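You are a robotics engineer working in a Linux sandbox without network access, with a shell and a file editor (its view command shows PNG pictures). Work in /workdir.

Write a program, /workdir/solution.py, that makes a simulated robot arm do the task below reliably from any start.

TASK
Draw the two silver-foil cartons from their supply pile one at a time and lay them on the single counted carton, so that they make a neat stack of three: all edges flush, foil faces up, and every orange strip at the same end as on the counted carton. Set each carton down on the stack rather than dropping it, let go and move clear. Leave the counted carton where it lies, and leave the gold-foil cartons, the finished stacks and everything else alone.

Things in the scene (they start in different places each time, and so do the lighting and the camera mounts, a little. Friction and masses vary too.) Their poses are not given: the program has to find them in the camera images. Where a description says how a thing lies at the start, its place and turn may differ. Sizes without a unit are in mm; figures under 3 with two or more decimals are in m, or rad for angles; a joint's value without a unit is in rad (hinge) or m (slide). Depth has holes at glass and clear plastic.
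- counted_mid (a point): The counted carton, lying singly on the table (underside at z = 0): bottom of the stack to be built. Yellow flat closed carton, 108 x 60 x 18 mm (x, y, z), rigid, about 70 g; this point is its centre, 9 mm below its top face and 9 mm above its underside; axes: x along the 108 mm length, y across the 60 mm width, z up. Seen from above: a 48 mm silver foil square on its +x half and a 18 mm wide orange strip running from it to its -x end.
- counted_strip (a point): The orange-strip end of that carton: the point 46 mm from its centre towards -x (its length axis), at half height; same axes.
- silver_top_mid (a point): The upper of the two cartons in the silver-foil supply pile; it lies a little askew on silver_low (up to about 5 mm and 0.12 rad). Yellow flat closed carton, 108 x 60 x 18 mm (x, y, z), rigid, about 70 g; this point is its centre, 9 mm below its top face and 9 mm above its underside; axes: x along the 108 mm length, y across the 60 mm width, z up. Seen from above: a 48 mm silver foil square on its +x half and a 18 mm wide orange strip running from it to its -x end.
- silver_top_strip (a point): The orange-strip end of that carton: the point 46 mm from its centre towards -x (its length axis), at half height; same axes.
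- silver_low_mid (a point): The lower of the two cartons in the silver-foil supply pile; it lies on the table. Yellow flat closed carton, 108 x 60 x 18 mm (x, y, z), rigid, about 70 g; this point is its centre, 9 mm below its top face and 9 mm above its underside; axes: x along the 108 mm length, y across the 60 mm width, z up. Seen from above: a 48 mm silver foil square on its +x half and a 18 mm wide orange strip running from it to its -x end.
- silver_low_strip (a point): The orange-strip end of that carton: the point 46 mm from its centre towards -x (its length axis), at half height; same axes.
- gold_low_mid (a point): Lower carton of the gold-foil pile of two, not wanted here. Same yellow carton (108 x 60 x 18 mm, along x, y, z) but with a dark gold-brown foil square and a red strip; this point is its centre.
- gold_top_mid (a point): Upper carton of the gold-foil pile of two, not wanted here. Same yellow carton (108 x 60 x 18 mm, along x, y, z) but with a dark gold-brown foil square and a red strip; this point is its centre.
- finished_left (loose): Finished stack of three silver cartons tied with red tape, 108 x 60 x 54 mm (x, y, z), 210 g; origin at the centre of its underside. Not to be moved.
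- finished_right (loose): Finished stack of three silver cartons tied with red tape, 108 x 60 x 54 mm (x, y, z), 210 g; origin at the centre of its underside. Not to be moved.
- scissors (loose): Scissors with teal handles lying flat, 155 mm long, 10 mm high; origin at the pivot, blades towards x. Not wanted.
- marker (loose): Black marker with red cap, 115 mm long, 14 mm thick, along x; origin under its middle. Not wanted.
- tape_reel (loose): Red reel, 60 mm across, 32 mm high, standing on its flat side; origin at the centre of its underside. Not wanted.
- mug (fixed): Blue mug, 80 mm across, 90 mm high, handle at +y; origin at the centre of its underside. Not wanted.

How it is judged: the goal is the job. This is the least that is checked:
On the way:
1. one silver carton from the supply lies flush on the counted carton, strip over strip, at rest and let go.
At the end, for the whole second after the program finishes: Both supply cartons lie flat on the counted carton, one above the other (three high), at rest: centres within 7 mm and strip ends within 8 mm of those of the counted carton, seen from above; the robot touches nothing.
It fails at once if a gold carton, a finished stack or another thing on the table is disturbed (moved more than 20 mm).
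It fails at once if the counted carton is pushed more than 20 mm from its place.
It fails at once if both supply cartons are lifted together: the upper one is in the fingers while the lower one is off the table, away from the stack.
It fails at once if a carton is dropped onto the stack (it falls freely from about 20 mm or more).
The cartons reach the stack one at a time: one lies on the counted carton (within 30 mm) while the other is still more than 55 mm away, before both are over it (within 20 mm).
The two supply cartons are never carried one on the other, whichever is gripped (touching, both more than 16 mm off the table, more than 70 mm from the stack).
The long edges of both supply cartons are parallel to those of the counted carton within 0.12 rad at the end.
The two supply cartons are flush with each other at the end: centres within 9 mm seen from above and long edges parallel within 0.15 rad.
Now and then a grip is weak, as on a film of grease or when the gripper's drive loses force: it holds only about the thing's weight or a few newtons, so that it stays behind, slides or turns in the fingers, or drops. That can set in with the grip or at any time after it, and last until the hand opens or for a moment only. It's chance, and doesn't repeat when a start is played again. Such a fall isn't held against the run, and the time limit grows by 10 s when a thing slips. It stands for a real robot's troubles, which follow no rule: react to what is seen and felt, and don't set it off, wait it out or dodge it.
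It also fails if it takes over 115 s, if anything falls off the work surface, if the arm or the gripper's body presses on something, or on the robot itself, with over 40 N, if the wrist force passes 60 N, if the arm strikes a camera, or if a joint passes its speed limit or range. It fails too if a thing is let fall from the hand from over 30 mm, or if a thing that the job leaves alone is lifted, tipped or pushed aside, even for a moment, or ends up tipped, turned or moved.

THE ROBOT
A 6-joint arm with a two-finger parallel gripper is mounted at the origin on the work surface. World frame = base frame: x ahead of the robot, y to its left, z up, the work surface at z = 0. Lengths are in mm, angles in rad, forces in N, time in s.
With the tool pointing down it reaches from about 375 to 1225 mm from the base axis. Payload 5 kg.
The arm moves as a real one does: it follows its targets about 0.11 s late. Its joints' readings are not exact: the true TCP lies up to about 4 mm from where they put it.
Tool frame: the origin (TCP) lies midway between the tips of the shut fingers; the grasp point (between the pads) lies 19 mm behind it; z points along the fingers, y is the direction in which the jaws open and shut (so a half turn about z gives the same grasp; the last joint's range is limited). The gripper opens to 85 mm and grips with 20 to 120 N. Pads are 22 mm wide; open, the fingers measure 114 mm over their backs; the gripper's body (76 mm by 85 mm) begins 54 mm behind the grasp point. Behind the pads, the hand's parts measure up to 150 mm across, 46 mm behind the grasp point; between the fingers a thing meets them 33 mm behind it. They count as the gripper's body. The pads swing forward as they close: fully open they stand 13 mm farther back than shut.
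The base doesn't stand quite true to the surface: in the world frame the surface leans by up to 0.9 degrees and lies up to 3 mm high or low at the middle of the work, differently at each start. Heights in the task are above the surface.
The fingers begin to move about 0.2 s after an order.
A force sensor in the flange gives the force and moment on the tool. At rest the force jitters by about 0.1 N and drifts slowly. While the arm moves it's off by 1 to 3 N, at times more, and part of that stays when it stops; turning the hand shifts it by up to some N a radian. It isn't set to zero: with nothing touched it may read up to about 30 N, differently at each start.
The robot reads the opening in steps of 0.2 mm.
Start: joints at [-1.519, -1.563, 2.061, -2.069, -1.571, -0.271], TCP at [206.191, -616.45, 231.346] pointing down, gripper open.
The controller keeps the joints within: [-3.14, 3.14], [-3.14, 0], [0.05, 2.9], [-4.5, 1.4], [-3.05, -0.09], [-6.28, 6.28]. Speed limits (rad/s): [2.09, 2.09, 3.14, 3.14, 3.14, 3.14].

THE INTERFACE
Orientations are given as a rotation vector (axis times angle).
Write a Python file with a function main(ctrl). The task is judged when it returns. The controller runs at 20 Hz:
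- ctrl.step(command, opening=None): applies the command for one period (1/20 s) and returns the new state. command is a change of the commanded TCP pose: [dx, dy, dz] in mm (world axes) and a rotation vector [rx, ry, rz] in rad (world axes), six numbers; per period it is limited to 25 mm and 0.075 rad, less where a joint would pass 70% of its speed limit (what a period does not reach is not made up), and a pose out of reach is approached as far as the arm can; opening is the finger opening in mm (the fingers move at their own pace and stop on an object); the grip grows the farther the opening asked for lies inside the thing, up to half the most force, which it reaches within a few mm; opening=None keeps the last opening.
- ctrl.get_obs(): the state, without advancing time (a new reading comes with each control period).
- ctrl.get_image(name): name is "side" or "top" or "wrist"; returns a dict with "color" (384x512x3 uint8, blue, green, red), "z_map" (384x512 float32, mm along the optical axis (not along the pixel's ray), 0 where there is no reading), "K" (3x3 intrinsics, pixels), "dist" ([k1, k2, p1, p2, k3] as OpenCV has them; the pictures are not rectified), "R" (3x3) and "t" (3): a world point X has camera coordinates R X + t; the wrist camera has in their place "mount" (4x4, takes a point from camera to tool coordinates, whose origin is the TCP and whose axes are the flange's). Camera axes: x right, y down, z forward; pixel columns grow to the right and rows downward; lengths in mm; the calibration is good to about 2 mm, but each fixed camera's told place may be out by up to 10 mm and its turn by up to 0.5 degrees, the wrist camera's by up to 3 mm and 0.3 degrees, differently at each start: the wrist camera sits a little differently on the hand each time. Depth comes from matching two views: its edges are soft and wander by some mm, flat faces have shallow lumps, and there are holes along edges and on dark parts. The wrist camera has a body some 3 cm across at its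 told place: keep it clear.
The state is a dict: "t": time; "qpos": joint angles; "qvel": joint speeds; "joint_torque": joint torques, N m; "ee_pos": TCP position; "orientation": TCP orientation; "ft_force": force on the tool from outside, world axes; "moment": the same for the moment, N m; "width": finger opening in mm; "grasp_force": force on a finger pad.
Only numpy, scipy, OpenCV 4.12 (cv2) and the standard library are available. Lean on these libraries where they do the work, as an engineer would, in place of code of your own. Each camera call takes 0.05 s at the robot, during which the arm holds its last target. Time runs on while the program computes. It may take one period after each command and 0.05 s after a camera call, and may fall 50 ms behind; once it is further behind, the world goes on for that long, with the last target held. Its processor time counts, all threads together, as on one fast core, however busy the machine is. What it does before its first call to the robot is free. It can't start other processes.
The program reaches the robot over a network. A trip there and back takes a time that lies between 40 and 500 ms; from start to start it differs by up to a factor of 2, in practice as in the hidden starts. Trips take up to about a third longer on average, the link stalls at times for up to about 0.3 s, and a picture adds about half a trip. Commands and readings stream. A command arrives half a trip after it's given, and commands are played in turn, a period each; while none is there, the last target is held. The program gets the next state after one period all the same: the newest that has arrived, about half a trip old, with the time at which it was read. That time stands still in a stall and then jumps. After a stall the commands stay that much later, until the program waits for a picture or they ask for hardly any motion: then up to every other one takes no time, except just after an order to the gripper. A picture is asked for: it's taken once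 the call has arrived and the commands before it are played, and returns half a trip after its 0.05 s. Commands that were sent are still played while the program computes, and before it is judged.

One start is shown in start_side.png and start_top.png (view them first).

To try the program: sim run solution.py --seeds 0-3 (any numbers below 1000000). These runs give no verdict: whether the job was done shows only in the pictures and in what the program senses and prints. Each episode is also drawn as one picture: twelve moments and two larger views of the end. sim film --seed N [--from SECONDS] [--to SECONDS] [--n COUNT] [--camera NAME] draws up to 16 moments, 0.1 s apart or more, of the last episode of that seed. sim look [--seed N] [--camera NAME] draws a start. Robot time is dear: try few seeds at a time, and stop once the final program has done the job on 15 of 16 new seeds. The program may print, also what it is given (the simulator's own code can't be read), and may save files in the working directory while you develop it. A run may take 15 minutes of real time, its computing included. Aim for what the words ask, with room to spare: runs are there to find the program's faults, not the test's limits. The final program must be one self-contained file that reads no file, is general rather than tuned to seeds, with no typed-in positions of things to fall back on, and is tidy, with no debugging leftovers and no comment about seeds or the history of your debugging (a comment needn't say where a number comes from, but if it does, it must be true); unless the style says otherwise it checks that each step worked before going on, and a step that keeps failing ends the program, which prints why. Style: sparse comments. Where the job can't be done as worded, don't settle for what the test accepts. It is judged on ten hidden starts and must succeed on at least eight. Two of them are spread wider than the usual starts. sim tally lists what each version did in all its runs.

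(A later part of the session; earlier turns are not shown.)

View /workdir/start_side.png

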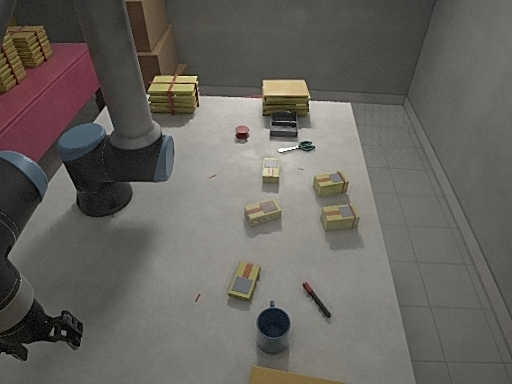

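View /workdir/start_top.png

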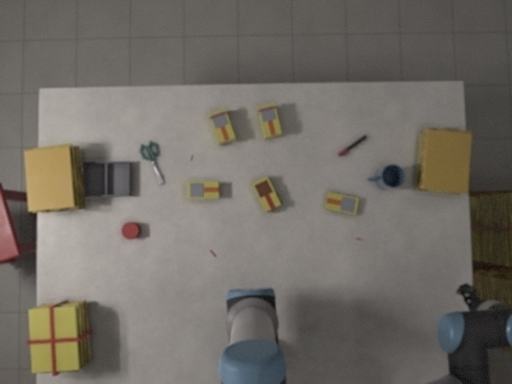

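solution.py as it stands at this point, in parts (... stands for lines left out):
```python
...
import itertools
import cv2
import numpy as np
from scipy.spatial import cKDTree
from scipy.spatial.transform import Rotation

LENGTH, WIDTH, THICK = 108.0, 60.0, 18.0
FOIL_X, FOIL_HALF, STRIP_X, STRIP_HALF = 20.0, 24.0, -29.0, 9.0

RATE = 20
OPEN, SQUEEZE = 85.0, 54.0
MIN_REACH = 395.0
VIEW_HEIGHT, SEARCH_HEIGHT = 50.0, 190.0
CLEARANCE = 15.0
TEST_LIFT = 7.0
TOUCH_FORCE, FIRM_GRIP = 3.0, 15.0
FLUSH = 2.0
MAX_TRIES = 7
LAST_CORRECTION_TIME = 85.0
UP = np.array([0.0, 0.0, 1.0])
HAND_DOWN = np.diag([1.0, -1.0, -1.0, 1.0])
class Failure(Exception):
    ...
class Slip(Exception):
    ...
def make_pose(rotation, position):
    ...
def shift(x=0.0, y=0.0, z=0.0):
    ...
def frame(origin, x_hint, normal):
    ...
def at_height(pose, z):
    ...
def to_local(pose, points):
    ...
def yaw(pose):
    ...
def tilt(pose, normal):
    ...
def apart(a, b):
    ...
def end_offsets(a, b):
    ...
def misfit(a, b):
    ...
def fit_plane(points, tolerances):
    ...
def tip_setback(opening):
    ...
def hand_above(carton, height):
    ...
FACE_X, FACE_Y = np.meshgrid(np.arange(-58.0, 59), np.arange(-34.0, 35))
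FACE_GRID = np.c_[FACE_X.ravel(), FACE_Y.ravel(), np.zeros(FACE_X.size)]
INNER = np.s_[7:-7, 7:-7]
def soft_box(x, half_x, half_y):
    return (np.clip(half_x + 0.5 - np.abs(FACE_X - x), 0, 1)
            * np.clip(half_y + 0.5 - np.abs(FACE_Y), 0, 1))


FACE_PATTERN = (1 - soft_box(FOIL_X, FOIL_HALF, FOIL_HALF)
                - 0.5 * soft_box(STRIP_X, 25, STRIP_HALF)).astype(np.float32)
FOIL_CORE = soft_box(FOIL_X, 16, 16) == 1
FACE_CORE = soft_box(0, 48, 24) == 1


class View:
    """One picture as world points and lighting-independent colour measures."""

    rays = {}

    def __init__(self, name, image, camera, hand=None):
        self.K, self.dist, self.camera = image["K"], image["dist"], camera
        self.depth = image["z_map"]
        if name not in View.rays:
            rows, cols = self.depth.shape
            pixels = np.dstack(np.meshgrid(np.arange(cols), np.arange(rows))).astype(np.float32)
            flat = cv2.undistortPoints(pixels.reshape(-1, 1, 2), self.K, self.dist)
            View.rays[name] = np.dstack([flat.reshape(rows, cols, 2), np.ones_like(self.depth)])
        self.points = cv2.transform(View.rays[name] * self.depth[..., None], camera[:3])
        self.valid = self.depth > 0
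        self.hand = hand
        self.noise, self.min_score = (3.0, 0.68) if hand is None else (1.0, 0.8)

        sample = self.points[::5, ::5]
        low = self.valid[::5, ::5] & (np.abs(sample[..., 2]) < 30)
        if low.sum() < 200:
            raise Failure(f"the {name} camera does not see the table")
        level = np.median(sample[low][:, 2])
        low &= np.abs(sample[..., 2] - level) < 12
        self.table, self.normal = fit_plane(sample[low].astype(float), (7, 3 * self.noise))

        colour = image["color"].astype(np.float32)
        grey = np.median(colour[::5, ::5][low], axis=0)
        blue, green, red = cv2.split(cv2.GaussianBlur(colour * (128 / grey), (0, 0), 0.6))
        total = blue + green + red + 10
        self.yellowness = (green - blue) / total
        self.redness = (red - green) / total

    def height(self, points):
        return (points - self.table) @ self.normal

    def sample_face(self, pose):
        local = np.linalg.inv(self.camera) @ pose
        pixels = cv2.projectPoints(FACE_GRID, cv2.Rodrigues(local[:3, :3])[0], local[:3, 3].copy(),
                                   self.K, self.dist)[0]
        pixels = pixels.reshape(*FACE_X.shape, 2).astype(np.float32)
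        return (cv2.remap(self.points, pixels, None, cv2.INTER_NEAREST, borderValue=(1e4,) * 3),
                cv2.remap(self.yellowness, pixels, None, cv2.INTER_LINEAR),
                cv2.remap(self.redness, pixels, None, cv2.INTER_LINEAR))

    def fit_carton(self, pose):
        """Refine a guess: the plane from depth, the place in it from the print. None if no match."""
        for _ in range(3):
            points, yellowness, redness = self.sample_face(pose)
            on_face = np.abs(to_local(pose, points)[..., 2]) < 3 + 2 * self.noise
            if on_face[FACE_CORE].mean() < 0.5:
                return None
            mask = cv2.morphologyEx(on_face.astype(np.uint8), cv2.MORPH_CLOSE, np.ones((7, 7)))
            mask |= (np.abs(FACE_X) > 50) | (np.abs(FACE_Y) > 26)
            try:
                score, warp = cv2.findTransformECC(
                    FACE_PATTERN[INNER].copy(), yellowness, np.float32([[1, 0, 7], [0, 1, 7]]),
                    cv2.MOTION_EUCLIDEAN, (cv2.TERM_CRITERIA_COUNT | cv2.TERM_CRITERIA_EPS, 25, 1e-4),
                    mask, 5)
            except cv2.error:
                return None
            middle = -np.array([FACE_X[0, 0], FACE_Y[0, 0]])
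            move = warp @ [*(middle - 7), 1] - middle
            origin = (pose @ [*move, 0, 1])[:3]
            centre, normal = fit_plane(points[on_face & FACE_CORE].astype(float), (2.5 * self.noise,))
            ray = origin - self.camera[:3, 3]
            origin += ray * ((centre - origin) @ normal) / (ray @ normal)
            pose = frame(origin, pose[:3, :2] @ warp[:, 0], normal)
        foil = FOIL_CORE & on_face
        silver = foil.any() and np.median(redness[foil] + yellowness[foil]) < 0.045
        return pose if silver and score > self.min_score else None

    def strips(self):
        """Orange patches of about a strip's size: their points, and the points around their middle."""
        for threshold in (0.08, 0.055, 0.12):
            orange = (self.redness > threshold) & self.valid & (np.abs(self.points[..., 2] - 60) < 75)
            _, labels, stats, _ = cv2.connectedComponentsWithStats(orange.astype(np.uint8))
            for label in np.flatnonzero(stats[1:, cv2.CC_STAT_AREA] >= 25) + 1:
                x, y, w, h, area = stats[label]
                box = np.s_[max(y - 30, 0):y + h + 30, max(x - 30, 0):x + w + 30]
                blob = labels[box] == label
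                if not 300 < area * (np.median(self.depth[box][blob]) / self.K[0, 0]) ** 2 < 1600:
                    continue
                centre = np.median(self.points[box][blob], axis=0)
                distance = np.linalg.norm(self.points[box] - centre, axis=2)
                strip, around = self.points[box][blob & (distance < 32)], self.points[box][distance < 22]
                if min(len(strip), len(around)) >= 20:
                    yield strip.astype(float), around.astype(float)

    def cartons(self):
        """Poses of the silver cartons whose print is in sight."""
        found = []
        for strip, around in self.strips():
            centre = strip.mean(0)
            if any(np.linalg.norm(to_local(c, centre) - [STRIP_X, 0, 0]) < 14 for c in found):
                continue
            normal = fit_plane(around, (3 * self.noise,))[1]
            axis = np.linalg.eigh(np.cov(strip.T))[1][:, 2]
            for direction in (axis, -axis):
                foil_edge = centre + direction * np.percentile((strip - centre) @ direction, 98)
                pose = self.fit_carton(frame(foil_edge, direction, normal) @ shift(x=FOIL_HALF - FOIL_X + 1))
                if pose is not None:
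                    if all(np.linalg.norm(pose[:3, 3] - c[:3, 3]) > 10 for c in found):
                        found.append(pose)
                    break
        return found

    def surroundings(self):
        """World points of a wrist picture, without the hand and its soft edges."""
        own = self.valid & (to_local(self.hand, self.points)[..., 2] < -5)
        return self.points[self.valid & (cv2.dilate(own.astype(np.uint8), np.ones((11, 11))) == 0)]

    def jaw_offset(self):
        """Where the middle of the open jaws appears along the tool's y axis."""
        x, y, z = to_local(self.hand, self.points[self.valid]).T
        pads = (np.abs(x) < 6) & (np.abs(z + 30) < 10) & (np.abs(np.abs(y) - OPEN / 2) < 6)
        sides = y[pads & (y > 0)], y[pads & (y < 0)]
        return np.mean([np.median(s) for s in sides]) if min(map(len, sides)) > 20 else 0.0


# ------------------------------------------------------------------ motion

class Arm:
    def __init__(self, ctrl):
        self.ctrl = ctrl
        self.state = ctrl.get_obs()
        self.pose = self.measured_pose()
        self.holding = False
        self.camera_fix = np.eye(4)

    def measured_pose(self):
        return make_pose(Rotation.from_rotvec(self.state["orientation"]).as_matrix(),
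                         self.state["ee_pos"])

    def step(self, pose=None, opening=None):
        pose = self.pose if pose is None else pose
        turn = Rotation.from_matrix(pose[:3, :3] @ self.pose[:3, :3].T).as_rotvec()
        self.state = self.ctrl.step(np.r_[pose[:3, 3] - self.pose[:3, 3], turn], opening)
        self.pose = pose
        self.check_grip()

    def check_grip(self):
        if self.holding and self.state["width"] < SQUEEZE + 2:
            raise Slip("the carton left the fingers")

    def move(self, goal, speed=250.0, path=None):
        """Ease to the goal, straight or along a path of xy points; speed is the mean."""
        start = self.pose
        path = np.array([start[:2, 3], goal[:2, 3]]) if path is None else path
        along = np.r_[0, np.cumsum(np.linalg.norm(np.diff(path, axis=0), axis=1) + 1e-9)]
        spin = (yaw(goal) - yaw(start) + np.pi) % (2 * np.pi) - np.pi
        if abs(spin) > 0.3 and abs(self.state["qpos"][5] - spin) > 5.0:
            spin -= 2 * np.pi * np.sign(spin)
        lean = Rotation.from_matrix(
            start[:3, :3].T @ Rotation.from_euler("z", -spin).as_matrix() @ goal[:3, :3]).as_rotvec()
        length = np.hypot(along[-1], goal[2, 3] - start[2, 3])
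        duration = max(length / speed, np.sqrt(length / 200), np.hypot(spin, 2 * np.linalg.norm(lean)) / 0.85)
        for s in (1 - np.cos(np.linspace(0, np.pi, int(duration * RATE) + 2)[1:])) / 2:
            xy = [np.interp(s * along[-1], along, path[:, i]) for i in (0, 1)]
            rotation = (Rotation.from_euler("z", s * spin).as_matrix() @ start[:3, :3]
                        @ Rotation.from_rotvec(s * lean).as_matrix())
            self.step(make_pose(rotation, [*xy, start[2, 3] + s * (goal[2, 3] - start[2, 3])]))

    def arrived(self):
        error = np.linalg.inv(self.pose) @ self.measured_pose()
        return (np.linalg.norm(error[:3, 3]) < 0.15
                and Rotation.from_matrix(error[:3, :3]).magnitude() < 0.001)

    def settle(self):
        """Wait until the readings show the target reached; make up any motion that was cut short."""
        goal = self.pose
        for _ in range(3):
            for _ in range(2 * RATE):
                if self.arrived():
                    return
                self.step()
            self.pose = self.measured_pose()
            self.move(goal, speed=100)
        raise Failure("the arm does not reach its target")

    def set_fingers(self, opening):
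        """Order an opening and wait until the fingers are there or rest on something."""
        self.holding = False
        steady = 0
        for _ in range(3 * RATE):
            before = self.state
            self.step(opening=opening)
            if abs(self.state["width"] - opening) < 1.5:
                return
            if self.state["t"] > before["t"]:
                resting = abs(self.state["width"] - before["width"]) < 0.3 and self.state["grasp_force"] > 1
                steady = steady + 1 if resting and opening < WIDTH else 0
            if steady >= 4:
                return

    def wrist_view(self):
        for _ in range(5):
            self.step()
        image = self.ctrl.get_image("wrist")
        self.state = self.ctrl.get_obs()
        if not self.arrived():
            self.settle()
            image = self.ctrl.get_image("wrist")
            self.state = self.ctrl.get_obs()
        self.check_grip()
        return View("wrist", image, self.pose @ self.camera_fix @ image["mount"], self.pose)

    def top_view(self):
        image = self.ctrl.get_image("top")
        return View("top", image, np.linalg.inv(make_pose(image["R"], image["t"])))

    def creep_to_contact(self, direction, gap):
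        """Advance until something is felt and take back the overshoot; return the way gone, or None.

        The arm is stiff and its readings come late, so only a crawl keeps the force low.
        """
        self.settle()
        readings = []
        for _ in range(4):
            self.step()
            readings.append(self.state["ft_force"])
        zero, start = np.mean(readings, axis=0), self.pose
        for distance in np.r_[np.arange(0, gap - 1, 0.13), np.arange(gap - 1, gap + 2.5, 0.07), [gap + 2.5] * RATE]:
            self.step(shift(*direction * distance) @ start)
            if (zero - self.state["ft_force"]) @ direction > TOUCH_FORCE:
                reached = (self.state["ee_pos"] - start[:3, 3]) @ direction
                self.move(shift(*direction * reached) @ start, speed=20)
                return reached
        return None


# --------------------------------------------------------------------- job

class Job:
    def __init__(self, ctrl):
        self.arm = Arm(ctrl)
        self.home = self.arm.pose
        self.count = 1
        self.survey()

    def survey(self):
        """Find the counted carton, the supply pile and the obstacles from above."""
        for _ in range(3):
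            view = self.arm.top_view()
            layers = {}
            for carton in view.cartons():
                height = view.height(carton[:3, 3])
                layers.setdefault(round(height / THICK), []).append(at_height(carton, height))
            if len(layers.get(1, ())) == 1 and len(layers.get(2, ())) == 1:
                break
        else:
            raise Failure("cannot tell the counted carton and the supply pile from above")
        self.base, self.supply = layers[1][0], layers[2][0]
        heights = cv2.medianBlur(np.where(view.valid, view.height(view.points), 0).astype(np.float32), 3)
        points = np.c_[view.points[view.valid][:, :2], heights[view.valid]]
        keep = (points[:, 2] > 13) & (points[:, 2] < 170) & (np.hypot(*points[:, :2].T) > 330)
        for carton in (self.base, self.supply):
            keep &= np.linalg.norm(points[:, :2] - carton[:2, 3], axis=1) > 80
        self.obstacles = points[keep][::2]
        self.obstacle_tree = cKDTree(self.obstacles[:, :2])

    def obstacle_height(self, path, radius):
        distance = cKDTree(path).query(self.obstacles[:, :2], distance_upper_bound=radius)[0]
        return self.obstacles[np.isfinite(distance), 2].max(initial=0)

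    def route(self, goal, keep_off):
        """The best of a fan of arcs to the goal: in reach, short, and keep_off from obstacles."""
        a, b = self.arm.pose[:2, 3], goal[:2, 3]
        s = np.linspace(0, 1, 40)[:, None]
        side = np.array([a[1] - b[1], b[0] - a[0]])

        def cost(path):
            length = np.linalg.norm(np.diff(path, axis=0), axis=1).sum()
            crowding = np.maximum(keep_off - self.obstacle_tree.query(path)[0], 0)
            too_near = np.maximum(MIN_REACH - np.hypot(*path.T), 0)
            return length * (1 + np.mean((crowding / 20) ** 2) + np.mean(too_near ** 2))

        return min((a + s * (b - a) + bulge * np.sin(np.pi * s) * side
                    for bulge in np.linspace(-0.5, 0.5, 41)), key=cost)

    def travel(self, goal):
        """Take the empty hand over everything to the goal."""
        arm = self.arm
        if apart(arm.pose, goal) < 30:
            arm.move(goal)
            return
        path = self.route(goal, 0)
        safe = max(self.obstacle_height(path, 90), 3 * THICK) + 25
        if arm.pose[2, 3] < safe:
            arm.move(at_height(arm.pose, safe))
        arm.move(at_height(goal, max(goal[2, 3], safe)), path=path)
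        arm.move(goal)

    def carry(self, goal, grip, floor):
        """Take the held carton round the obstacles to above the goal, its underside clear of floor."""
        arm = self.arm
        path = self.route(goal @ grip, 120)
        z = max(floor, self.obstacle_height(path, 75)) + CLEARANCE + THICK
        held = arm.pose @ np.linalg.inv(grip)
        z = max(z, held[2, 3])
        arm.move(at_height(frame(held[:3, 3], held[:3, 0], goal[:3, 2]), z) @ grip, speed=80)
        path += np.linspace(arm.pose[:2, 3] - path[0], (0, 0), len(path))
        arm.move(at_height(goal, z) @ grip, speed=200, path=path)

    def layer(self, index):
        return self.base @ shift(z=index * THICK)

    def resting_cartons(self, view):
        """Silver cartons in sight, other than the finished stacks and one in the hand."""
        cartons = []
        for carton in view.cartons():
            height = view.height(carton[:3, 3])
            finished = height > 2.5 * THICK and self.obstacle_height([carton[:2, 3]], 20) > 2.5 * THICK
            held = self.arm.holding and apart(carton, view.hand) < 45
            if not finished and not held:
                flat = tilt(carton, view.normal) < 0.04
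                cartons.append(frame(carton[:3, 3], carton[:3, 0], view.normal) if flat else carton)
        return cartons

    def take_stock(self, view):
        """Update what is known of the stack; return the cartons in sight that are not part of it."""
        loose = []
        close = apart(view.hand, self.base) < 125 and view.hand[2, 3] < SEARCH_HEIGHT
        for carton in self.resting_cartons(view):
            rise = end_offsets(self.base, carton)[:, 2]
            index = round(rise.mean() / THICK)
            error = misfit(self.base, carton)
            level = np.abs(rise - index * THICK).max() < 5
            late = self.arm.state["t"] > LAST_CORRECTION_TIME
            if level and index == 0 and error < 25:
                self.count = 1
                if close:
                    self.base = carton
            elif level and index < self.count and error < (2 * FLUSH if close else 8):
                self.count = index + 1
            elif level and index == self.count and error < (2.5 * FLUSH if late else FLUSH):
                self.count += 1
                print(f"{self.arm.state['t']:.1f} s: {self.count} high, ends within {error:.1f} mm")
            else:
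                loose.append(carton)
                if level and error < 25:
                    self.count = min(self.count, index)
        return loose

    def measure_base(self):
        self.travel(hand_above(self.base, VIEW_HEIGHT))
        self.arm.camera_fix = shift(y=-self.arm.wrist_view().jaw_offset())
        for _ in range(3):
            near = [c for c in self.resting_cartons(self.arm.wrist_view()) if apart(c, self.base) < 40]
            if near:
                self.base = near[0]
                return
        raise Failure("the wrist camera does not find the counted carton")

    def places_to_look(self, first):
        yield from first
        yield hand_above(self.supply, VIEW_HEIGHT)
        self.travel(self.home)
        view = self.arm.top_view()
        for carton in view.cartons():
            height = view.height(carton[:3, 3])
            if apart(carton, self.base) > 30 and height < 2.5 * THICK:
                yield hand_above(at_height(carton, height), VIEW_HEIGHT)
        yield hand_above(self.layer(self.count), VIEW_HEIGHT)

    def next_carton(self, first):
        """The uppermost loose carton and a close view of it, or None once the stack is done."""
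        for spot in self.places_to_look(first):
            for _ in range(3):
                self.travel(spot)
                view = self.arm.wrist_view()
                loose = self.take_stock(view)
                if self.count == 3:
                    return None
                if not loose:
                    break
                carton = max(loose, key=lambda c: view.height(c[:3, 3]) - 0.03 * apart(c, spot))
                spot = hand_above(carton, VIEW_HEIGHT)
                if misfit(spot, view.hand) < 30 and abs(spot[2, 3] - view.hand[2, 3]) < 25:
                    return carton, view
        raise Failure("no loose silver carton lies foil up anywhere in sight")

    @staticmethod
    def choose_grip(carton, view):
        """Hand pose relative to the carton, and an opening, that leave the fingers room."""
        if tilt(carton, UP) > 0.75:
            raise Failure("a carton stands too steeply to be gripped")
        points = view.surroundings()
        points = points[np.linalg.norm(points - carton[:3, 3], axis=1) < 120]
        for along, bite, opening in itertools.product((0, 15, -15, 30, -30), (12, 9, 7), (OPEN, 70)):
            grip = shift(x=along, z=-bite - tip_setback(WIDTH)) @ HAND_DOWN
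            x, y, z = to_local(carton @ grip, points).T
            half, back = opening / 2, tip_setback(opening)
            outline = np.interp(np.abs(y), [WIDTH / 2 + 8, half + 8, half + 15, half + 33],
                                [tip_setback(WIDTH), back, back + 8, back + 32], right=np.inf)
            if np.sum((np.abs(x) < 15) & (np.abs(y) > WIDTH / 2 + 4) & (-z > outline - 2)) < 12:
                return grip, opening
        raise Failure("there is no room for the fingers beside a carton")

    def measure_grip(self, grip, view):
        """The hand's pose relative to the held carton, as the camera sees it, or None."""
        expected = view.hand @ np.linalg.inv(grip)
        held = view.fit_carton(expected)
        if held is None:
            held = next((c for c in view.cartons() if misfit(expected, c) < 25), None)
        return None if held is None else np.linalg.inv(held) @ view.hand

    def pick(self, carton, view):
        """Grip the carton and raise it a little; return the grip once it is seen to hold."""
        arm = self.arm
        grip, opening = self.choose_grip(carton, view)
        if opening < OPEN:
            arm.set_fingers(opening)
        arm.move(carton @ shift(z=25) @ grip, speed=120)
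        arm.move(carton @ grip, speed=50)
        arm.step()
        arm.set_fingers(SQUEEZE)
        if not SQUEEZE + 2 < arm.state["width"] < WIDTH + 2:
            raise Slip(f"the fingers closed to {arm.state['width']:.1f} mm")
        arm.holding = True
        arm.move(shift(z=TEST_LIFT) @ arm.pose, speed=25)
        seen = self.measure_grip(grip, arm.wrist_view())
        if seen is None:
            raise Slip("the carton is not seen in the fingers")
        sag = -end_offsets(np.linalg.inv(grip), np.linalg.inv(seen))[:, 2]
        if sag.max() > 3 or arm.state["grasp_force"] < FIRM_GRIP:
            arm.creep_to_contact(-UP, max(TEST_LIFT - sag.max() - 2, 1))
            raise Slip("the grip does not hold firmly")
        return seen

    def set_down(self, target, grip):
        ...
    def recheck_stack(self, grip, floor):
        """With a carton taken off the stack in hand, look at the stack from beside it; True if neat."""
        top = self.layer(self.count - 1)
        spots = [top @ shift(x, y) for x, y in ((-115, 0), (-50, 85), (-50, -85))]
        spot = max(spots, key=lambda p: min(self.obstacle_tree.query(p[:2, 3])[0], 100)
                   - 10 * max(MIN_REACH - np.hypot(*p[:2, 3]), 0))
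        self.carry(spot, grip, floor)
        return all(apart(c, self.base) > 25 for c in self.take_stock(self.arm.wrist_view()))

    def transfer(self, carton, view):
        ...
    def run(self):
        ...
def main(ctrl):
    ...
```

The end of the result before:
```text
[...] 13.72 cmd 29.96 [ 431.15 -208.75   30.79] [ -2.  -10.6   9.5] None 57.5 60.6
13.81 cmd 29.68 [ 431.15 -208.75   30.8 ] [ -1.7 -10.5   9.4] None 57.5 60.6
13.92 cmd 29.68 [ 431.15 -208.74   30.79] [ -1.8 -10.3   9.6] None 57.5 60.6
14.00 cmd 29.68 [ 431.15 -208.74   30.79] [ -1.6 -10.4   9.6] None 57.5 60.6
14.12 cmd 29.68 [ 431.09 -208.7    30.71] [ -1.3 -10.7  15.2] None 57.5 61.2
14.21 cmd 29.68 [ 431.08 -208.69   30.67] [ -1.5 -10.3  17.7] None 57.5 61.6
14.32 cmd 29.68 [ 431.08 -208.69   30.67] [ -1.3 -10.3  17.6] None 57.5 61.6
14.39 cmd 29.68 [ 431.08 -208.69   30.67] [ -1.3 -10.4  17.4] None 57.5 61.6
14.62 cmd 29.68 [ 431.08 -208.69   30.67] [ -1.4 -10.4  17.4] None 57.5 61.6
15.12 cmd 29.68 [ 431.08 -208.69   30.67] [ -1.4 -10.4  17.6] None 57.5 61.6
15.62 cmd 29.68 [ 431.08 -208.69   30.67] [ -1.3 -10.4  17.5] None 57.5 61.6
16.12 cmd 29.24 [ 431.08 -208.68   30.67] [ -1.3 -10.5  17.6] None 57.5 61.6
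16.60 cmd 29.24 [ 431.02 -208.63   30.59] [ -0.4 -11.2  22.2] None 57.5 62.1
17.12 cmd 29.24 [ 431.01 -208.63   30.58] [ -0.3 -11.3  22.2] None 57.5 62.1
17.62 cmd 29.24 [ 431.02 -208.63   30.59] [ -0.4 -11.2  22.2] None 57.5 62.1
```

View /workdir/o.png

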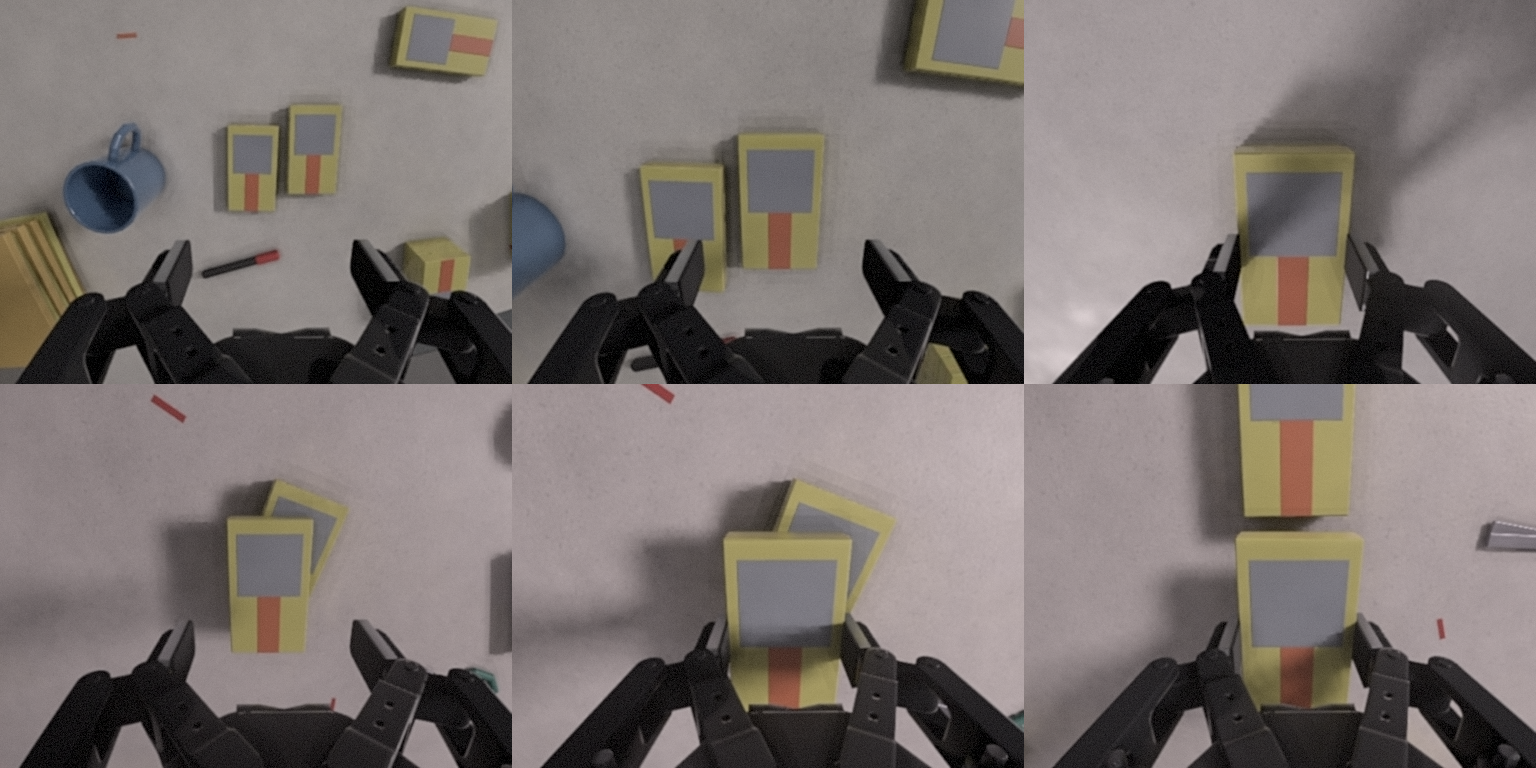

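```bash
cd /workdir; python3 - <<'E'
s=open('solution.py').read()
def rep(a,b):
    global s
    assert s.count(a)==1,a
    s=s.replace(a,b)
def between(a,b,new):
    global s
    i=s.index(a); j=s.index(b,i); s=s[:i]+new+s[j:]
between('    def arrived','    def set_fingers','''    def arrived(self, tolerance=0.15):
        error = np.linalg.inv(self.pose) @ self.measured_pose()
        return (np.linalg.norm(error[:3, 3]) < tolerance
                and Rotation.from_matrix(error[:3, :3]).magnitude() < tolerance / 150)

    def settle(self):
        """Wait until the readings show the target reached; make up any motion that was cut short."""
        goal = self.pose
        for _ in range(3):
            for _ in range(int(1.5 * RATE)):
                if self.arrived():
                    return
                self.step()
            if self.arrived(2.5):  # deflected by a contact: don't press on
                return
            self.pose = self.measured_pose()
            self.move(goal, speed=100)
        raise Failure("the arm does not reach its target")

''')
rep('''        return View("wrist", image, self.pose @ self.camera_fix @ image["mount"], self.pose)''',
'''        hand = self.measured_pose()
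        return View("wrist", image, hand @ self.camera_fix @ image["mount"], hand)''')
rep('''        self.camera_fix = np.eye(4)
''','''        self.wrist_fix = self.top_fix = np.eye(4)
''')
s=s.replace('camera_fix','wrist_fix')
rep('''View("top", image, np.linalg.inv(''','''View("top", image, self.top_fix @ np.linalg.inv(''')
between('    def measure_base','    def places_to_look','''    def measure_base(self):
        """Locate the counted carton from close by, and correct both cameras' offsets."""
        arm = self.arm
        self.travel(hand_above(self.base, VIEW_HEIGHT))
        arm.wrist_fix = shift(y=-arm.wrist_view().jaw_offset())
        for _ in range(3):
            near = [c for c in self.resting_cartons(arm.wrist_view()) if apart(c, self.base) < 55]
            if near:
                break
        else:
            raise Failure("the wrist camera does not find the counted carton")
        arm.top_fix = shift(*(near[0] - self.base)[:2, 3])
        self.base, self.supply = near[0], arm.top_fix @ self.supply
        self.obstacles = self.obstacles + arm.top_fix[:3, 3]
        self.obstacle_tree = cKDTree(self.obstacles[:, :2])

''')
between('    @staticmethod\n    def choose_grip','    def measure_grip','''    @staticmethod
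    def choose_grip(carton, points):
        """Hand pose relative to the carton, and an opening, that leave the fingers room; or None."""
        for along, bite, opening in itertools.product((0, 15, -15, 30, -30), (BITE, 9, 7), (OPEN, 70)):
            grip = shift(x=along, z=-bite - tip_setback(WIDTH)) @ HAND_DOWN
            x, y, z = to_local(carton @ grip, points).T
            half, back = opening / 2, tip_setback(opening)
            outline = np.interp(np.abs(y), [WIDTH / 2 + 8, half + 8, half + 15, half + 33],
                                [tip_setback(WIDTH), back, back + 8, back + 32], right=np.inf)
            if np.sum((np.abs(x) < 15) & (np.abs(y) > WIDTH / 2 + 4) & (-z > outline - 2)) < 12:
                return grip, opening
        return None

    def slide_clear(self, carton, points):
        """Push a hemmed-in carton lengthwise to where it can be gripped; return its new pose."""
        arm = self.arm
        x, y, z = to_local(carton, points).T
        other = (np.abs(x) > LENGTH / 2 + 4) | (np.abs(y) > WIDTH / 2 + 3)
        in_line = other & (np.abs(y) < WIDTH / 2 - 1) & (z > -BITE - 1)
        for distance, sign in itertools.product((25, 50, 75, 100, 125), (1, -1)):
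            moved = carton @ shift(x=sign * distance)
            in_way = in_line & (sign * x > -LENGTH / 2 - 35) & (sign * x < LENGTH / 2 + distance + 15)
            free = (in_way.sum() < 30 and np.hypot(*moved[:2, 3]) > MIN_REACH
                    and self.obstacle_tree.query(moved[:2, 3])[0] > LENGTH / 2 + 25)
            if free and self.choose_grip(moved, points[other]):
                break
        else:
            raise Failure("there is no room for the fingers beside a carton, nor to push it clear")
        print(f"{arm.state['t']:.1f} s: sliding a carton {distance} mm to make room for the fingers")
        behind = shift(x=-sign * (LENGTH / 2 + PAD_HALF), z=-BITE - tip_setback(PUSHING)) @ HAND_DOWN
        start, end = carton @ shift(x=-sign * 7) @ behind, moved @ shift(x=sign * 8) @ behind
        arm.set_fingers(PUSHING)
        arm.move(at_height(start, arm.pose[2, 3]))
        arm.move(start, speed=60)
        arm.move(end, speed=50)
        arm.move(shift(z=VIEW_HEIGHT + THICK) @ moved @ behind, speed=120)
        arm.set_fingers(OPEN)
        return moved

''')
rep('''    def pick(self, carton, view):''','''    def pick(self, carton, grip, opening):''')
rep('''        grip, opening = self.choose_grip(carton, view)
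''','')
rep('''        arm = self.arm
        try:
            grip = self.pick(carton, view)
''','''        arm = self.arm
        if tilt(carton, UP) > 0.8:
            raise Failure("a carton stands too steeply to be gripped")
        points = view.surroundings()
        points = points[np.linalg.norm(points - carton[:3, 3], axis=1) < 200]
        choice = self.choose_grip(carton, points)
        if choice is None:
            return [hand_above(self.slide_clear(carton, points), VIEW_HEIGHT)]
        try:
            grip = self.pick(carton, *choice)
''')
rep("OPEN, SQUEEZE = 85.0, 54.0","OPEN, SQUEEZE, PUSHING = 85.0, 54.0, 28.0\nPAD_HALF = 11.0\nBITE = 12.0  # how far the fingertips reach below a carton's top face")
rep("[top @ shift(x, y) for x, y in ((-115, 0), (-50, 85), (-50, -85))]","[top @ shift(-45, y) for y in (90, -90)]")
rep("apart(view.hand, self.base) < 125","apart(view.hand, self.base) < 140")
open('solution.py','w').write(s)
E
cat > mk.sh <<'E'
cat solution.py wrap.py inj.py > $1; echo "INJECT=make_inject($2,lambda j:$3)" >> $1
E
sh mk.sh devA.py 1 "apart(j.arm.pose,j.base)<75"
sh mk.sh devB.py 1 "apart(j.arm.pose,j.base)<55"
sh mk.sh devC.py 2 "apart(j.arm.pose,j.base)<52"
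sim run devA.py --seeds 7 & sleep 1; wait; sim run devB.py --seeds 1; sim run devC.py --seeds 7
```

```text
seed 7: ran (63.84 s, 0.47 s of it while the program computed)
  peaks (forces smoothed over 0.04 s; joint_speed as a share of its limit): {'wrist_N': 17.43, 'joint_speed': 0.58}
  printed:
       [8.6] take_stock (1, [([518.1, -18.9, 39.4], 0.02, 345.7)])
       [10.7] set_fingers ((54.0,), 58.386, 62.6, np.float64(22.1))
       [11.9] measure_grip (array([ -0.03,   0.05, -16.33]), array([ 0.0015,  0.0035, -0.0012]))
       INJECT [ 573.8 -202.2   39. ]
    14.5 s: the carton left the fingers
       [15.3] set_fingers ((85.0,), 84.804, 0.0, np.float64(39.03))
       [17.4] take_stock (1, [([518.5, -21.0, 20.7], 0.01, 337.4), ([595.7, -194.9, 20.3], 0.01, 79.7)])
       [19.5] take_stock (1, [([595.8, -194.3, 20.0], 0.01, 80.4)])
    19.5 s: sliding a carton 25 mm to make room for the fingers
       [20.5] set_fingers ((28.0,), 28.638, 0.0, np.float64(70.26))
       [24.7] set_fingers ((85.0,), 84.58200000000001, 0.0, np.float64(74.91))
       [26.4] take_stock (1, [([564.9, -184.6, 19.8], 0.01, 94.4)])
       [28.6] set_fingers ((54.0,), 58.386, 64.2, np.float64(2.34))
       [29.6] measure_grip (array([-14.68,   0.04, -16.42]), array([ 0.0015,  0.004 , -0.0028]))
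       [31.6] take_stock (1, [])
       [33.2] measure_grip (array([-14.99,   0.07, -12.12]), array([ 0.0011,  0.1124, -0.004 ]))
       [39.5] creep_to_contact 10.906027602796991 of 10.76
       [40.3] set_fingers ((85.0,), 84.36, 0.0, np.float64(22.97))
    42.0 s: 2 high, ends within 0.3 mm
       [42.0] take_stock (2, [])
       [44.9] take_stock (2, [([518.7, -19.1, 21.4], 0.02, 338.3)])
       [47.0] set_fingers ((54.0,), 58.386, 62.0, np.float64(4.14))
       [48.1] measure_grip (array([ 3.000e-02,  1.000e-02, -1.622e+01]), array([-0.0007,  0.0021,  0.    ]))
       [51.2] measure_grip (array([  0.3 ,   0.03, -16.21]), array([-0.001 ,  0.0017,  0.0007]))
       [58.8] creep_to_contact 15.14055817604422 of 14.98
       [59.6] set_fingers ((85.0,), 85.02600000000001, 0.0, np.float64(38.59))
    61.2 s: 3 high, ends within 0.2 mm
       [61.2] take_stock (3, [])
    done
    data/r_22771107.pkl
seed 7 drawn, picture: /workdir/pics/film_25_7.png
1 run
seed 1: ran (55.22 s, 0.23 s of it while the program computed)
  peaks (forces smoothed over 0.04 s; joint_speed as a share of its limit): {'wrist_N': 17.68, 'joint_speed': 0.6}
  printed:
       [8.5] take_stock (1, [([430.8, -208.2, 40.4], 0.01, 348.1)])
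       [10.6] set_fingers ((54.0,), 58.386, 62.5, np.float64(23.15))
       [11.6] measure_grip (array([ -0.02,  -0.24, -16.23]), array([0.0004, 0.0037, 0.0027]))
       INJECT [445.2  28.2  39.8]
    14.3 s: the carton left the fingers
       [15.0] set_fingers ((85.0,), 85.02600000000001, 0.0, np.float64(39.84))
       [17.2] take_stock (1, [([449.3, 60.7, 40.9], 0.01, 23.6), ([434.2, -207.4, 24.5], 0.01, 347.6)])
       [18.7] take_stock (1, [([449.5, 61.2, 40.1], 0.01, 23.1)])
       [20.8] set_fingers ((54.0,), 58.386, 62.5, np.float64(22.75))
       [21.9] measure_grip (array([  0.06,   0.12, -16.15]), array([-0.0002,  0.0048, -0.0011]))
       [23.5] take_stock (1, [])
       [25.2] measure_grip (array([  0.12,   0.1 , -16.14]), array([ 0.0008,  0.0045, -0.0003]))
       [32.3] creep_to_contact 14.555521558814881 of 15.00
       [33.1] set_fingers ((85.0,), 84.804, 0.0, np.float64(23.32))
    34.6 s: 2 high, ends within 0.6 mm
       [34.6] take_stock (2, [])
       [37.0] take_stock (2, [([432.9, -207.6, 22.4], 0.01, 346.6)])
       [39.1] set_fingers ((54.0,), 58.386, 62.1, np.float64(5.14))
       [40.2] measure_grip (array([ -0.1 ,  -0.22, -16.05]), array([-0.0008,  0.0045,  0.0018]))
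       [43.2] measure_grip (array([ -0.16,   0.03, -16.04]), array([-0.001 ,  0.0049, -0.0031]))
       [50.3] creep_to_contact 14.559694516471158 of 15.00
       [51.0] set_fingers ((85.0,), 84.804, 0.0, np.float64(41.4))
    52.5 s: 3 high, ends within 0.4 mm
       [52.5] take_stock (3, [])
    done
    data/r_22845172.pkl
seed 1 drawn, picture: /workdir/pics/film_26_1.png
1 run
seed 7: ran (58.11 s, 0.21 s of it while the program computed)
  peaks (forces smoothed over 0.04 s; joint_speed as a share of its limit): {'wrist_N': 17.19, 'joint_speed': 0.58}
  printed:
       [8.6] take_stock (1, [([518.1, -18.9, 39.4], 0.02, 345.7)])
       [10.7] set_fingers ((54.0,), 58.386, 62.6, np.float64(22.1))
       [11.9] measure_grip (array([ -0.03,   0.05, -16.33]), array([ 0.0015,  0.0035, -0.0012]))
       [15.2] measure_grip (array([  0.25,   0.02, -16.33]), array([0.001 , 0.0038, 0.0013]))
       [22.9] creep_to_contact 15.221405741866718 of 15.00
       [23.7] set_fingers ((85.0,), 84.804, 0.0, np.float64(20.46))
    25.2 s: 2 high, ends within 0.3 mm
       [25.2] take_stock (2, [])
       [28.2] take_stock (2, [([518.8, -19.2, 21.5], 0.02, 339.0)])
       [30.2] set_fingers ((54.0,), 58.386, 62.1, np.float64(4.15))
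       [31.3] measure_grip (array([-3.000e-02,  1.000e-02, -1.622e+01]), array([-0.0005,  0.0024, -0.0011]))
       INJECT [ 579.8 -222.1   53.8]
    34.6 s: the carton left the fingers
       [35.3] set_fingers ((85.0,), 84.804, 0.0, np.float64(53.79))
       [37.4] take_stock (2, [([590.8, -248.0, 55.7], 0.01, 30.1)])
       [39.0] take_stock (2, [([590.8, -247.6, 55.4], 0.01, 30.4)])
       [41.1] set_fingers ((54.0,), 58.386, 64.2, np.float64(38.12))
       [42.1] measure_grip (array([  0.22,   0.02, -16.4 ]), array([-0.0023,  0.0028,  0.0006]))
       [44.0] take_stock (2, [])
       [45.6] measure_grip (array([  0.26,   0.05, -16.4 ]), array([-0.0024,  0.0036,  0.0005]))
       [53.2] creep_to_contact 15.21752090351112 of 15.00
       [54.0] set_fingers ((85.0,), 84.138, 0.0, np.float64(38.4))
    55.4 s: 3 high, ends within 0.2 mm
       [55.4] take_stock (3, [])
    done
    data/r_22913827.pkl
seed 7 drawn, picture: /workdir/pics/film_27_7.png
1 run
```

```bash
cd /workdir; sh mk.sh devB.py 1 "apart(j.arm.pose,j.base)<85"
sh mk.sh devC.py 2 "apart(j.arm.pose,j.base)<66"
sim run devB.py --seeds 1; sim run devC.py --seeds 7
```

```text
seed 1: ran (63.61 s, 0.66 s of it while the program computed)
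  peaks (forces smoothed over 0.04 s; joint_speed as a share of its limit): {'wrist_N': 20.11, 'joint_speed': 0.6}
  printed:
       [8.6] take_stock (1, [([430.8, -208.3, 40.4], 0.01, 348.1)])
       [10.6] set_fingers ((54.0,), 58.386, 62.5, np.float64(23.15))
       [11.7] measure_grip (array([ -0.03,  -0.26, -16.22]), array([0.    , 0.0038, 0.003 ]))
       INJECT [443.1  -6.   39.8]
    14.3 s: the carton left the fingers
       [15.1] set_fingers ((85.0,), 84.804, 0.0, np.float64(39.85))
       [17.2] take_stock (1, [([443.8, 11.9, 23.3], 0.01, 65.7), ([434.2, -207.4, 24.5], 0.01, 347.6)])
       [19.1] take_stock (1, [([443.9, 11.8, 22.1], 0.01, 65.1), ([434.0, -207.7, 23.4], 0.01, 347.2)])
    19.1 s: sliding a carton 50 mm to make room for the fingers
       [20.3] set_fingers ((28.0,), 29.304, 0.0, np.float64(73.32))
       [24.9] set_fingers ((85.0,), 84.804, 0.0, np.float64(76.55))
       [26.6] take_stock (1, [([388.9, 24.8, 22.7], 0.01, 78.8), ([433.8, -207.9, 23.6], 0.01, 347.1)])
       [28.8] set_fingers ((54.0,), 58.386, 61.6, np.float64(5.66))
       [29.9] measure_grip (array([-29.88,   0.21, -16.15]), array([-0.0012,  0.0053, -0.003 ]))
       [31.9] take_stock (1, [([433.9, -207.6, 23.0], 0.01, 346.8)])
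       [33.4] measure_grip (array([-29.87,   0.16, -16.18]), array([-0.0011,  0.0044, -0.0007]))
       [40.4] creep_to_contact 14.476618727209765 of 15.00
       [41.1] set_fingers ((85.0,), 83.91600000000001, 0.0, np.float64(23.57))
    42.9 s: 2 high, ends within 0.6 mm
       [42.9] take_stock (2, [])
       [45.3] take_stock (2, [([432.9, -207.6, 22.4], 0.01, 346.7)])
       [47.4] set_fingers ((54.0,), 58.386, 62.0, np.float64(5.14))
       [48.5] measure_grip (array([ -0.1 ,  -0.24, -16.06]), array([0.0001, 0.0041, 0.0018]))
       [51.5] measure_grip (array([ -0.21,   0.02, -16.06]), array([ 0.0006,  0.0043, -0.004 ]))
       [58.6] creep_to_contact 14.64063695180217 of 15.00
       [59.4] set_fingers ((85.0,), 84.804, 0.0, np.float64(41.42))
    60.9 s: 3 high, ends within 0.3 mm
       [60.9] take_stock (3, [])
    done
    data/r_23000509.pkl
seed 1 drawn, picture: /workdir/pics/film_28_1.png
1 run
seed 7: ran (66.21 s, 0.41 s of it while the program computed)
  peaks (forces smoothed over 0.04 s; joint_speed as a share of its limit): {'wrist_N': 17.09, 'joint_speed': 0.58}
  printed:
       [8.7] take_stock (1, [([518.1, -18.9, 39.4], 0.02, 345.8)])
       [10.7] set_fingers ((54.0,), 58.386, 62.6, np.float64(22.1))
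       [11.9] measure_grip (array([  0.  ,   0.02, -16.36]), array([-0.0013,  0.0036, -0.0012]))
       [15.2] measure_grip (array([  0.28,  -0.02, -16.34]), array([-0.0003,  0.0034,  0.0013]))
       [23.0] creep_to_contact 15.269738580269589 of 15.00
       [23.7] set_fingers ((85.0,), 84.138, 0.0, np.float64(20.43))
    25.3 s: 2 high, ends within 0.3 mm
       [25.3] take_stock (2, [])
       [28.2] take_stock (2, [([518.8, -19.2, 21.4], 0.02, 339.0)])
       [30.3] set_fingers ((54.0,), 58.386, 62.1, np.float64(4.14))
       [31.4] measure_grip (array([ -0.02,  -0.03, -16.23]), array([-0.0018,  0.0028, -0.0004]))
       INJECT [ 577.3 -213.6   53.8]
    34.7 s: the carton left the fingers
       [35.4] set_fingers ((85.0,), 84.804, 0.0, np.float64(53.8))
       [37.5] take_stock (2, [([608.4, -191.1, 20.3], 0.01, 88.5)])
       [39.5] take_stock (2, [([608.6, -190.5, 20.1], 0.01, 89.0)])
    39.5 s: sliding a carton 25 mm to make room for the fingers
       [40.5] set_fingers ((28.0,), 29.304, 0.0, np.float64(70.34))
       [44.8] set_fingers ((85.0,), 84.804, 0.0, np.float64(74.94))
       [46.6] take_stock (2, [([580.9, -173.9, 20.0], 0.01, 104.1)])
       [48.8] set_fingers ((54.0,), 58.386, 64.6, np.float64(2.65))
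       [49.9] measure_grip (array([-14.63,   0.  , -16.42]), array([ 0.0008,  0.0033, -0.0016]))
       [51.9] take_stock (2, [])
       [53.5] measure_grip (array([-1.465e+01, -1.000e-02, -1.642e+01]), array([ 0.0008,  0.0028, -0.0007]))
       [61.0] creep_to_contact 15.144243607989079 of 15.00
       [61.8] set_fingers ((85.0,), 84.804, 0.0, np.float64(38.31))
    63.5 s: 3 high, ends within 0.3 mm
       [63.5] take_stock (3, [])
    done
    data/r_23075797.pkl
seed 7 drawn, picture: /workdir/pics/film_29_7.png
1 run
```

```bash
cd /workdir; sh mk.sh devB.py 1 "apart(j.arm.pose,j.base)<72"
sh mk.sh devC.py 2 "apart(j.arm.pose,j.base)<200"
cat >> devC.py <<'E'
_p=Job.places_to_look
Job.places_to_look=lambda s,f:_p(s,[x for x in f if x[2,3]<150])
_r=Job.resting_cartons
Job.resting_cartons=lambda s,v:[c for c in _r(s,v) if apart(c,v.hand)<100]
E
sh mk.sh devD.py 2 "apart(j.arm.pose,j.base)<35"
cat >> devD.py <<'E'
_s=Job.set_down; _n=[0]
def sd(s,t,g):
    _n[0]+=1
    if _n[0]==1: _s(s,t@shift(x=4,y=5),g); s.count=2; s.skip=True
    else: _s(s,t,g)
Job.set_down=sd
_t=Job.take_stock
def ts(s,v):
    if getattr(s,'skip',False): s.skip=False; return []
    return _t(s,v)
Job.take_stock=ts
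E
sim run devB.py --seeds 1; sim run devC.py --seeds 6; sim run devD.py --seeds 7
```

```text
seed 1: ran (63.14 s, 0.6 s of it while the program computed)
  peaks (forces smoothed over 0.04 s; joint_speed as a share of its limit): {'wrist_N': 17.89, 'joint_speed': 0.6}
  printed:
       [8.5] take_stock (1, [([430.7, -208.2, 40.4], 0.01, 348.1)])
       [10.5] set_fingers ((54.0,), 58.386, 62.4, np.float64(23.14))
       [11.6] measure_grip (array([  0.  ,  -0.2 , -16.24]), array([-0.    ,  0.0041,  0.003 ]))
       INJECT [443.8   6.1  39.8]
    14.3 s: the carton left the fingers
       [15.0] set_fingers ((85.0,), 85.02600000000001, 0.0, np.float64(39.82))
       [17.1] take_stock (1, [([442.3, 6.2, 23.3], 0.01, 73.8), ([434.2, -207.4, 24.5], 0.01, 347.6)])
       [19.0] take_stock (1, [([442.4, 6.1, 22.1], 0.01, 72.9), ([434.0, -207.7, 23.3], 0.01, 347.1)])
    19.0 s: sliding a carton 50 mm to make room for the fingers
       [20.1] set_fingers ((28.0,), 28.194, 0.0, np.float64(73.33))
       [24.8] set_fingers ((85.0,), 85.02600000000001, 0.0, np.float64(76.83))
       [26.6] take_stock (1, [([500.4, -5.1, 21.4], 0.01, 98.7)])
       [28.7] set_fingers ((54.0,), 58.386, 62.6, np.float64(4.0))
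       [29.7] measure_grip (array([ 15.1 ,   0.08, -16.1 ]), array([-0.0011,  0.0034, -0.0009]))
       [31.4] take_stock (1, [])
       [33.0] measure_grip (array([ 15.14,   0.14, -16.12]), array([-0.0007,  0.0033, -0.0005]))
       [40.1] creep_to_contact 14.616576917338444 of 15.00
       [40.9] set_fingers ((85.0,), 85.02600000000001, 0.0, np.float64(23.13))
    42.5 s: 2 high, ends within 0.5 mm
       [42.5] take_stock (2, [])
       [45.0] take_stock (2, [([432.8, -207.6, 22.4], 0.01, 346.7)])
       [47.1] set_fingers ((54.0,), 58.386, 62.0, np.float64(5.14))
       [48.2] measure_grip (array([ -0.09,  -0.19, -16.05]), array([0.0008, 0.0043, 0.0015]))
       [51.1] measure_grip (array([ -0.22,   0.08, -16.03]), array([-0.0012,  0.0046, -0.0036]))
       [58.1] creep_to_contact 14.462831624751297 of 14.98
       [58.9] set_fingers ((85.0,), 84.804, 0.0, np.float64(41.43))
    60.4 s: 3 high, ends within 0.4 mm
       [60.4] take_stock (3, [])
    done
    data/r_23167319.pkl
seed 1 drawn, picture: /workdir/pics/film_30_1.png
1 run
seed 6: ran (65.62 s, 0.52 s of it while the program computed)
  peaks (forces smoothed over 0.04 s; joint_speed as a share of its limit): {'wrist_N': 19.24, 'joint_speed': 0.35}
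  printed:
       [8.2] take_stock (1, [([420.7, 160.2, 44.3], 0.01, 570.2)])
       [10.2] set_fingers ((54.0,), 58.386, 61.8, np.float64(26.97))
       [11.2] measure_grip (array([  0.21,  -0.15, -16.33]), array([ 0.0001,  0.0039, -0.0007]))
       [15.2] measure_grip (array([ -0.08,  -0.12, -16.33]), array([-0.0001,  0.0032,  0.0008]))
       [22.7] creep_to_contact 15.170881089150985 of 15.00
       [23.4] set_fingers ((85.0,), 84.36, 0.0, np.float64(26.5))
    24.9 s: 2 high, ends within 0.1 mm
       [24.9] take_stock (2, [])
       [28.7] take_stock (2, [([423.5, 158.9, 26.2], 0.01, 568.7)])
       [30.7] set_fingers ((54.0,), 58.386, 61.6, np.float64(8.89))
       [31.7] measure_grip (array([  0.28,  -0.15, -16.23]), array([0.    , 0.0045, 0.    ]))
       INJECT [ 416.8 -133.9   59.8]
    34.8 s: the carton left the fingers
       [35.5] set_fingers ((85.0,), 84.804, 0.0, np.float64(59.78))
       [39.7] take_stock (2, [])
       [48.2] take_stock (2, [([418.6, -187.7, 25.2], 0.01, 178.3)])
       [50.2] set_fingers ((54.0,), 58.386, 61.6, np.float64(7.91))
       [51.2] measure_grip (array([  0.22,  -0.17, -16.37]), array([-0.0002,  0.0043,  0.0013]))
       [53.5] measure_grip (array([  0.06,  -0.09, -16.36]), array([0.0001, 0.0038, 0.0013]))
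       [60.9] creep_to_contact 15.17928929023392 of 14.99
       [61.6] set_fingers ((85.0,), 84.804, 0.0, np.float64(44.46))
    63.0 s: 3 high, ends within 0.1 mm
       [63.0] take_stock (3, [])
    done
    data/r_23247563.pkl
seed 6 drawn, picture: /workdir/pics/film_31_6.png
1 run
seed 7: ran (97.86 s, 0.25 s of it while the program computed)
  peaks (forces smoothed over 0.04 s; joint_speed as a share of its limit): {'wrist_N': 17.47, 'joint_speed': 0.58}
  printed:
       [8.6] take_stock (1, [([518.1, -18.9, 39.4], 0.02, 345.7)])
       [10.6] set_fingers ((54.0,), 58.386, 62.7, np.float64(22.11))
       [11.8] measure_grip (array([-1.000e-02,  2.000e-02, -1.635e+01]), array([-0.0005,  0.0036, -0.0009]))
       [15.0] measure_grip (array([ 2.700e-01, -1.000e-02, -1.634e+01]), array([-0.0005,  0.0037,  0.0021]))
       [22.9] creep_to_contact 15.255006048857469 of 15.00
       [23.7] set_fingers ((85.0,), 84.804, 0.0, np.float64(20.34))
       [28.4] take_stock (2, [([518.8, -19.2, 21.4], 0.02, 339.0)])
       [30.5] set_fingers ((54.0,), 58.386, 62.3, np.float64(4.14))
       [31.5] measure_grip (array([-4.000e-02, -1.000e-02, -1.622e+01]), array([-0.0016,  0.0021, -0.0013]))
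       INJECT [ 584.3 -237.3   53.8]
    34.8 s: the carton left the fingers
       [35.5] set_fingers ((85.0,), 84.58200000000001, 0.0, np.float64(53.79))
       [37.6] take_stock (2, [([593.3, -258.9, 55.7], 0.01, 15.1)])
       [39.2] take_stock (2, [([593.3, -258.6, 55.3], 0.01, 15.5)])
       [41.3] set_fingers ((54.0,), 58.386, 64.3, np.float64(38.02))
       [42.5] measure_grip (array([ 2.20e-01,  1.00e-02, -1.64e+01]), array([-0.0031,  0.0032,  0.0002]))
       [44.2] take_stock (1, [([590.7, -273.6, 36.9], 0.01, 5.0)])
       [47.2] measure_grip (array([ -0.06,  -0.03, -16.41]), array([-0.0035,  0.003 ,  0.0002]))
       [54.8] creep_to_contact 13.950104397286765 of 15.00
       [55.6] set_fingers ((85.0,), 84.804, 0.0, np.float64(4.53))
       [59.4] take_stock (1, [([590.0, -274.2, 37.1], 0.01, 5.8)])
       [61.5] set_fingers ((54.0,), 58.386, 65.6, np.float64(19.78))
       [62.6] measure_grip (array([  0.23,  -0.  , -16.34]), array([-0.0005,  0.0033,  0.0017]))
       [64.3] take_stock (1, [])
       [66.0] measure_grip (array([  0.22,  -0.  , -16.35]), array([0.0002, 0.0037, 0.0011]))
       [73.6] creep_to_contact 15.131998088623305 of 15.00
       [74.3] set_fingers ((85.0,), 84.36, 0.0, np.float64(20.42))
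    75.8 s: 2 high, ends within 0.3 mm
       [75.8] take_stock (2, [])
       [78.8] take_stock (2, [([517.9, -20.5, 21.4], 0.02, 344.3)])
       [80.8] set_fingers ((54.0,), 58.386, 62.1, np.float64(4.15))
       [81.9] measure_grip (array([ -0.12,  -0.04, -16.19]), array([-0.0007,  0.0025,  0.0003]))
       [85.3] measure_grip (array([  0.2 ,   0.03, -16.17]), array([-0.0011,  0.0022,  0.0003]))
       [92.8] creep_to_contact 15.052393044079743 of 14.98
       [93.6] set_fingers ((85.0,), 84.36, 0.0, np.float64(38.65))
    95.1 s: 3 high, ends within 0.4 mm
       [95.1] take_stock (3, [])
    done
    data/r_23358257.pkl
seed 7 drawn, picture: /workdir/pics/film_32_7.png
1 run
```

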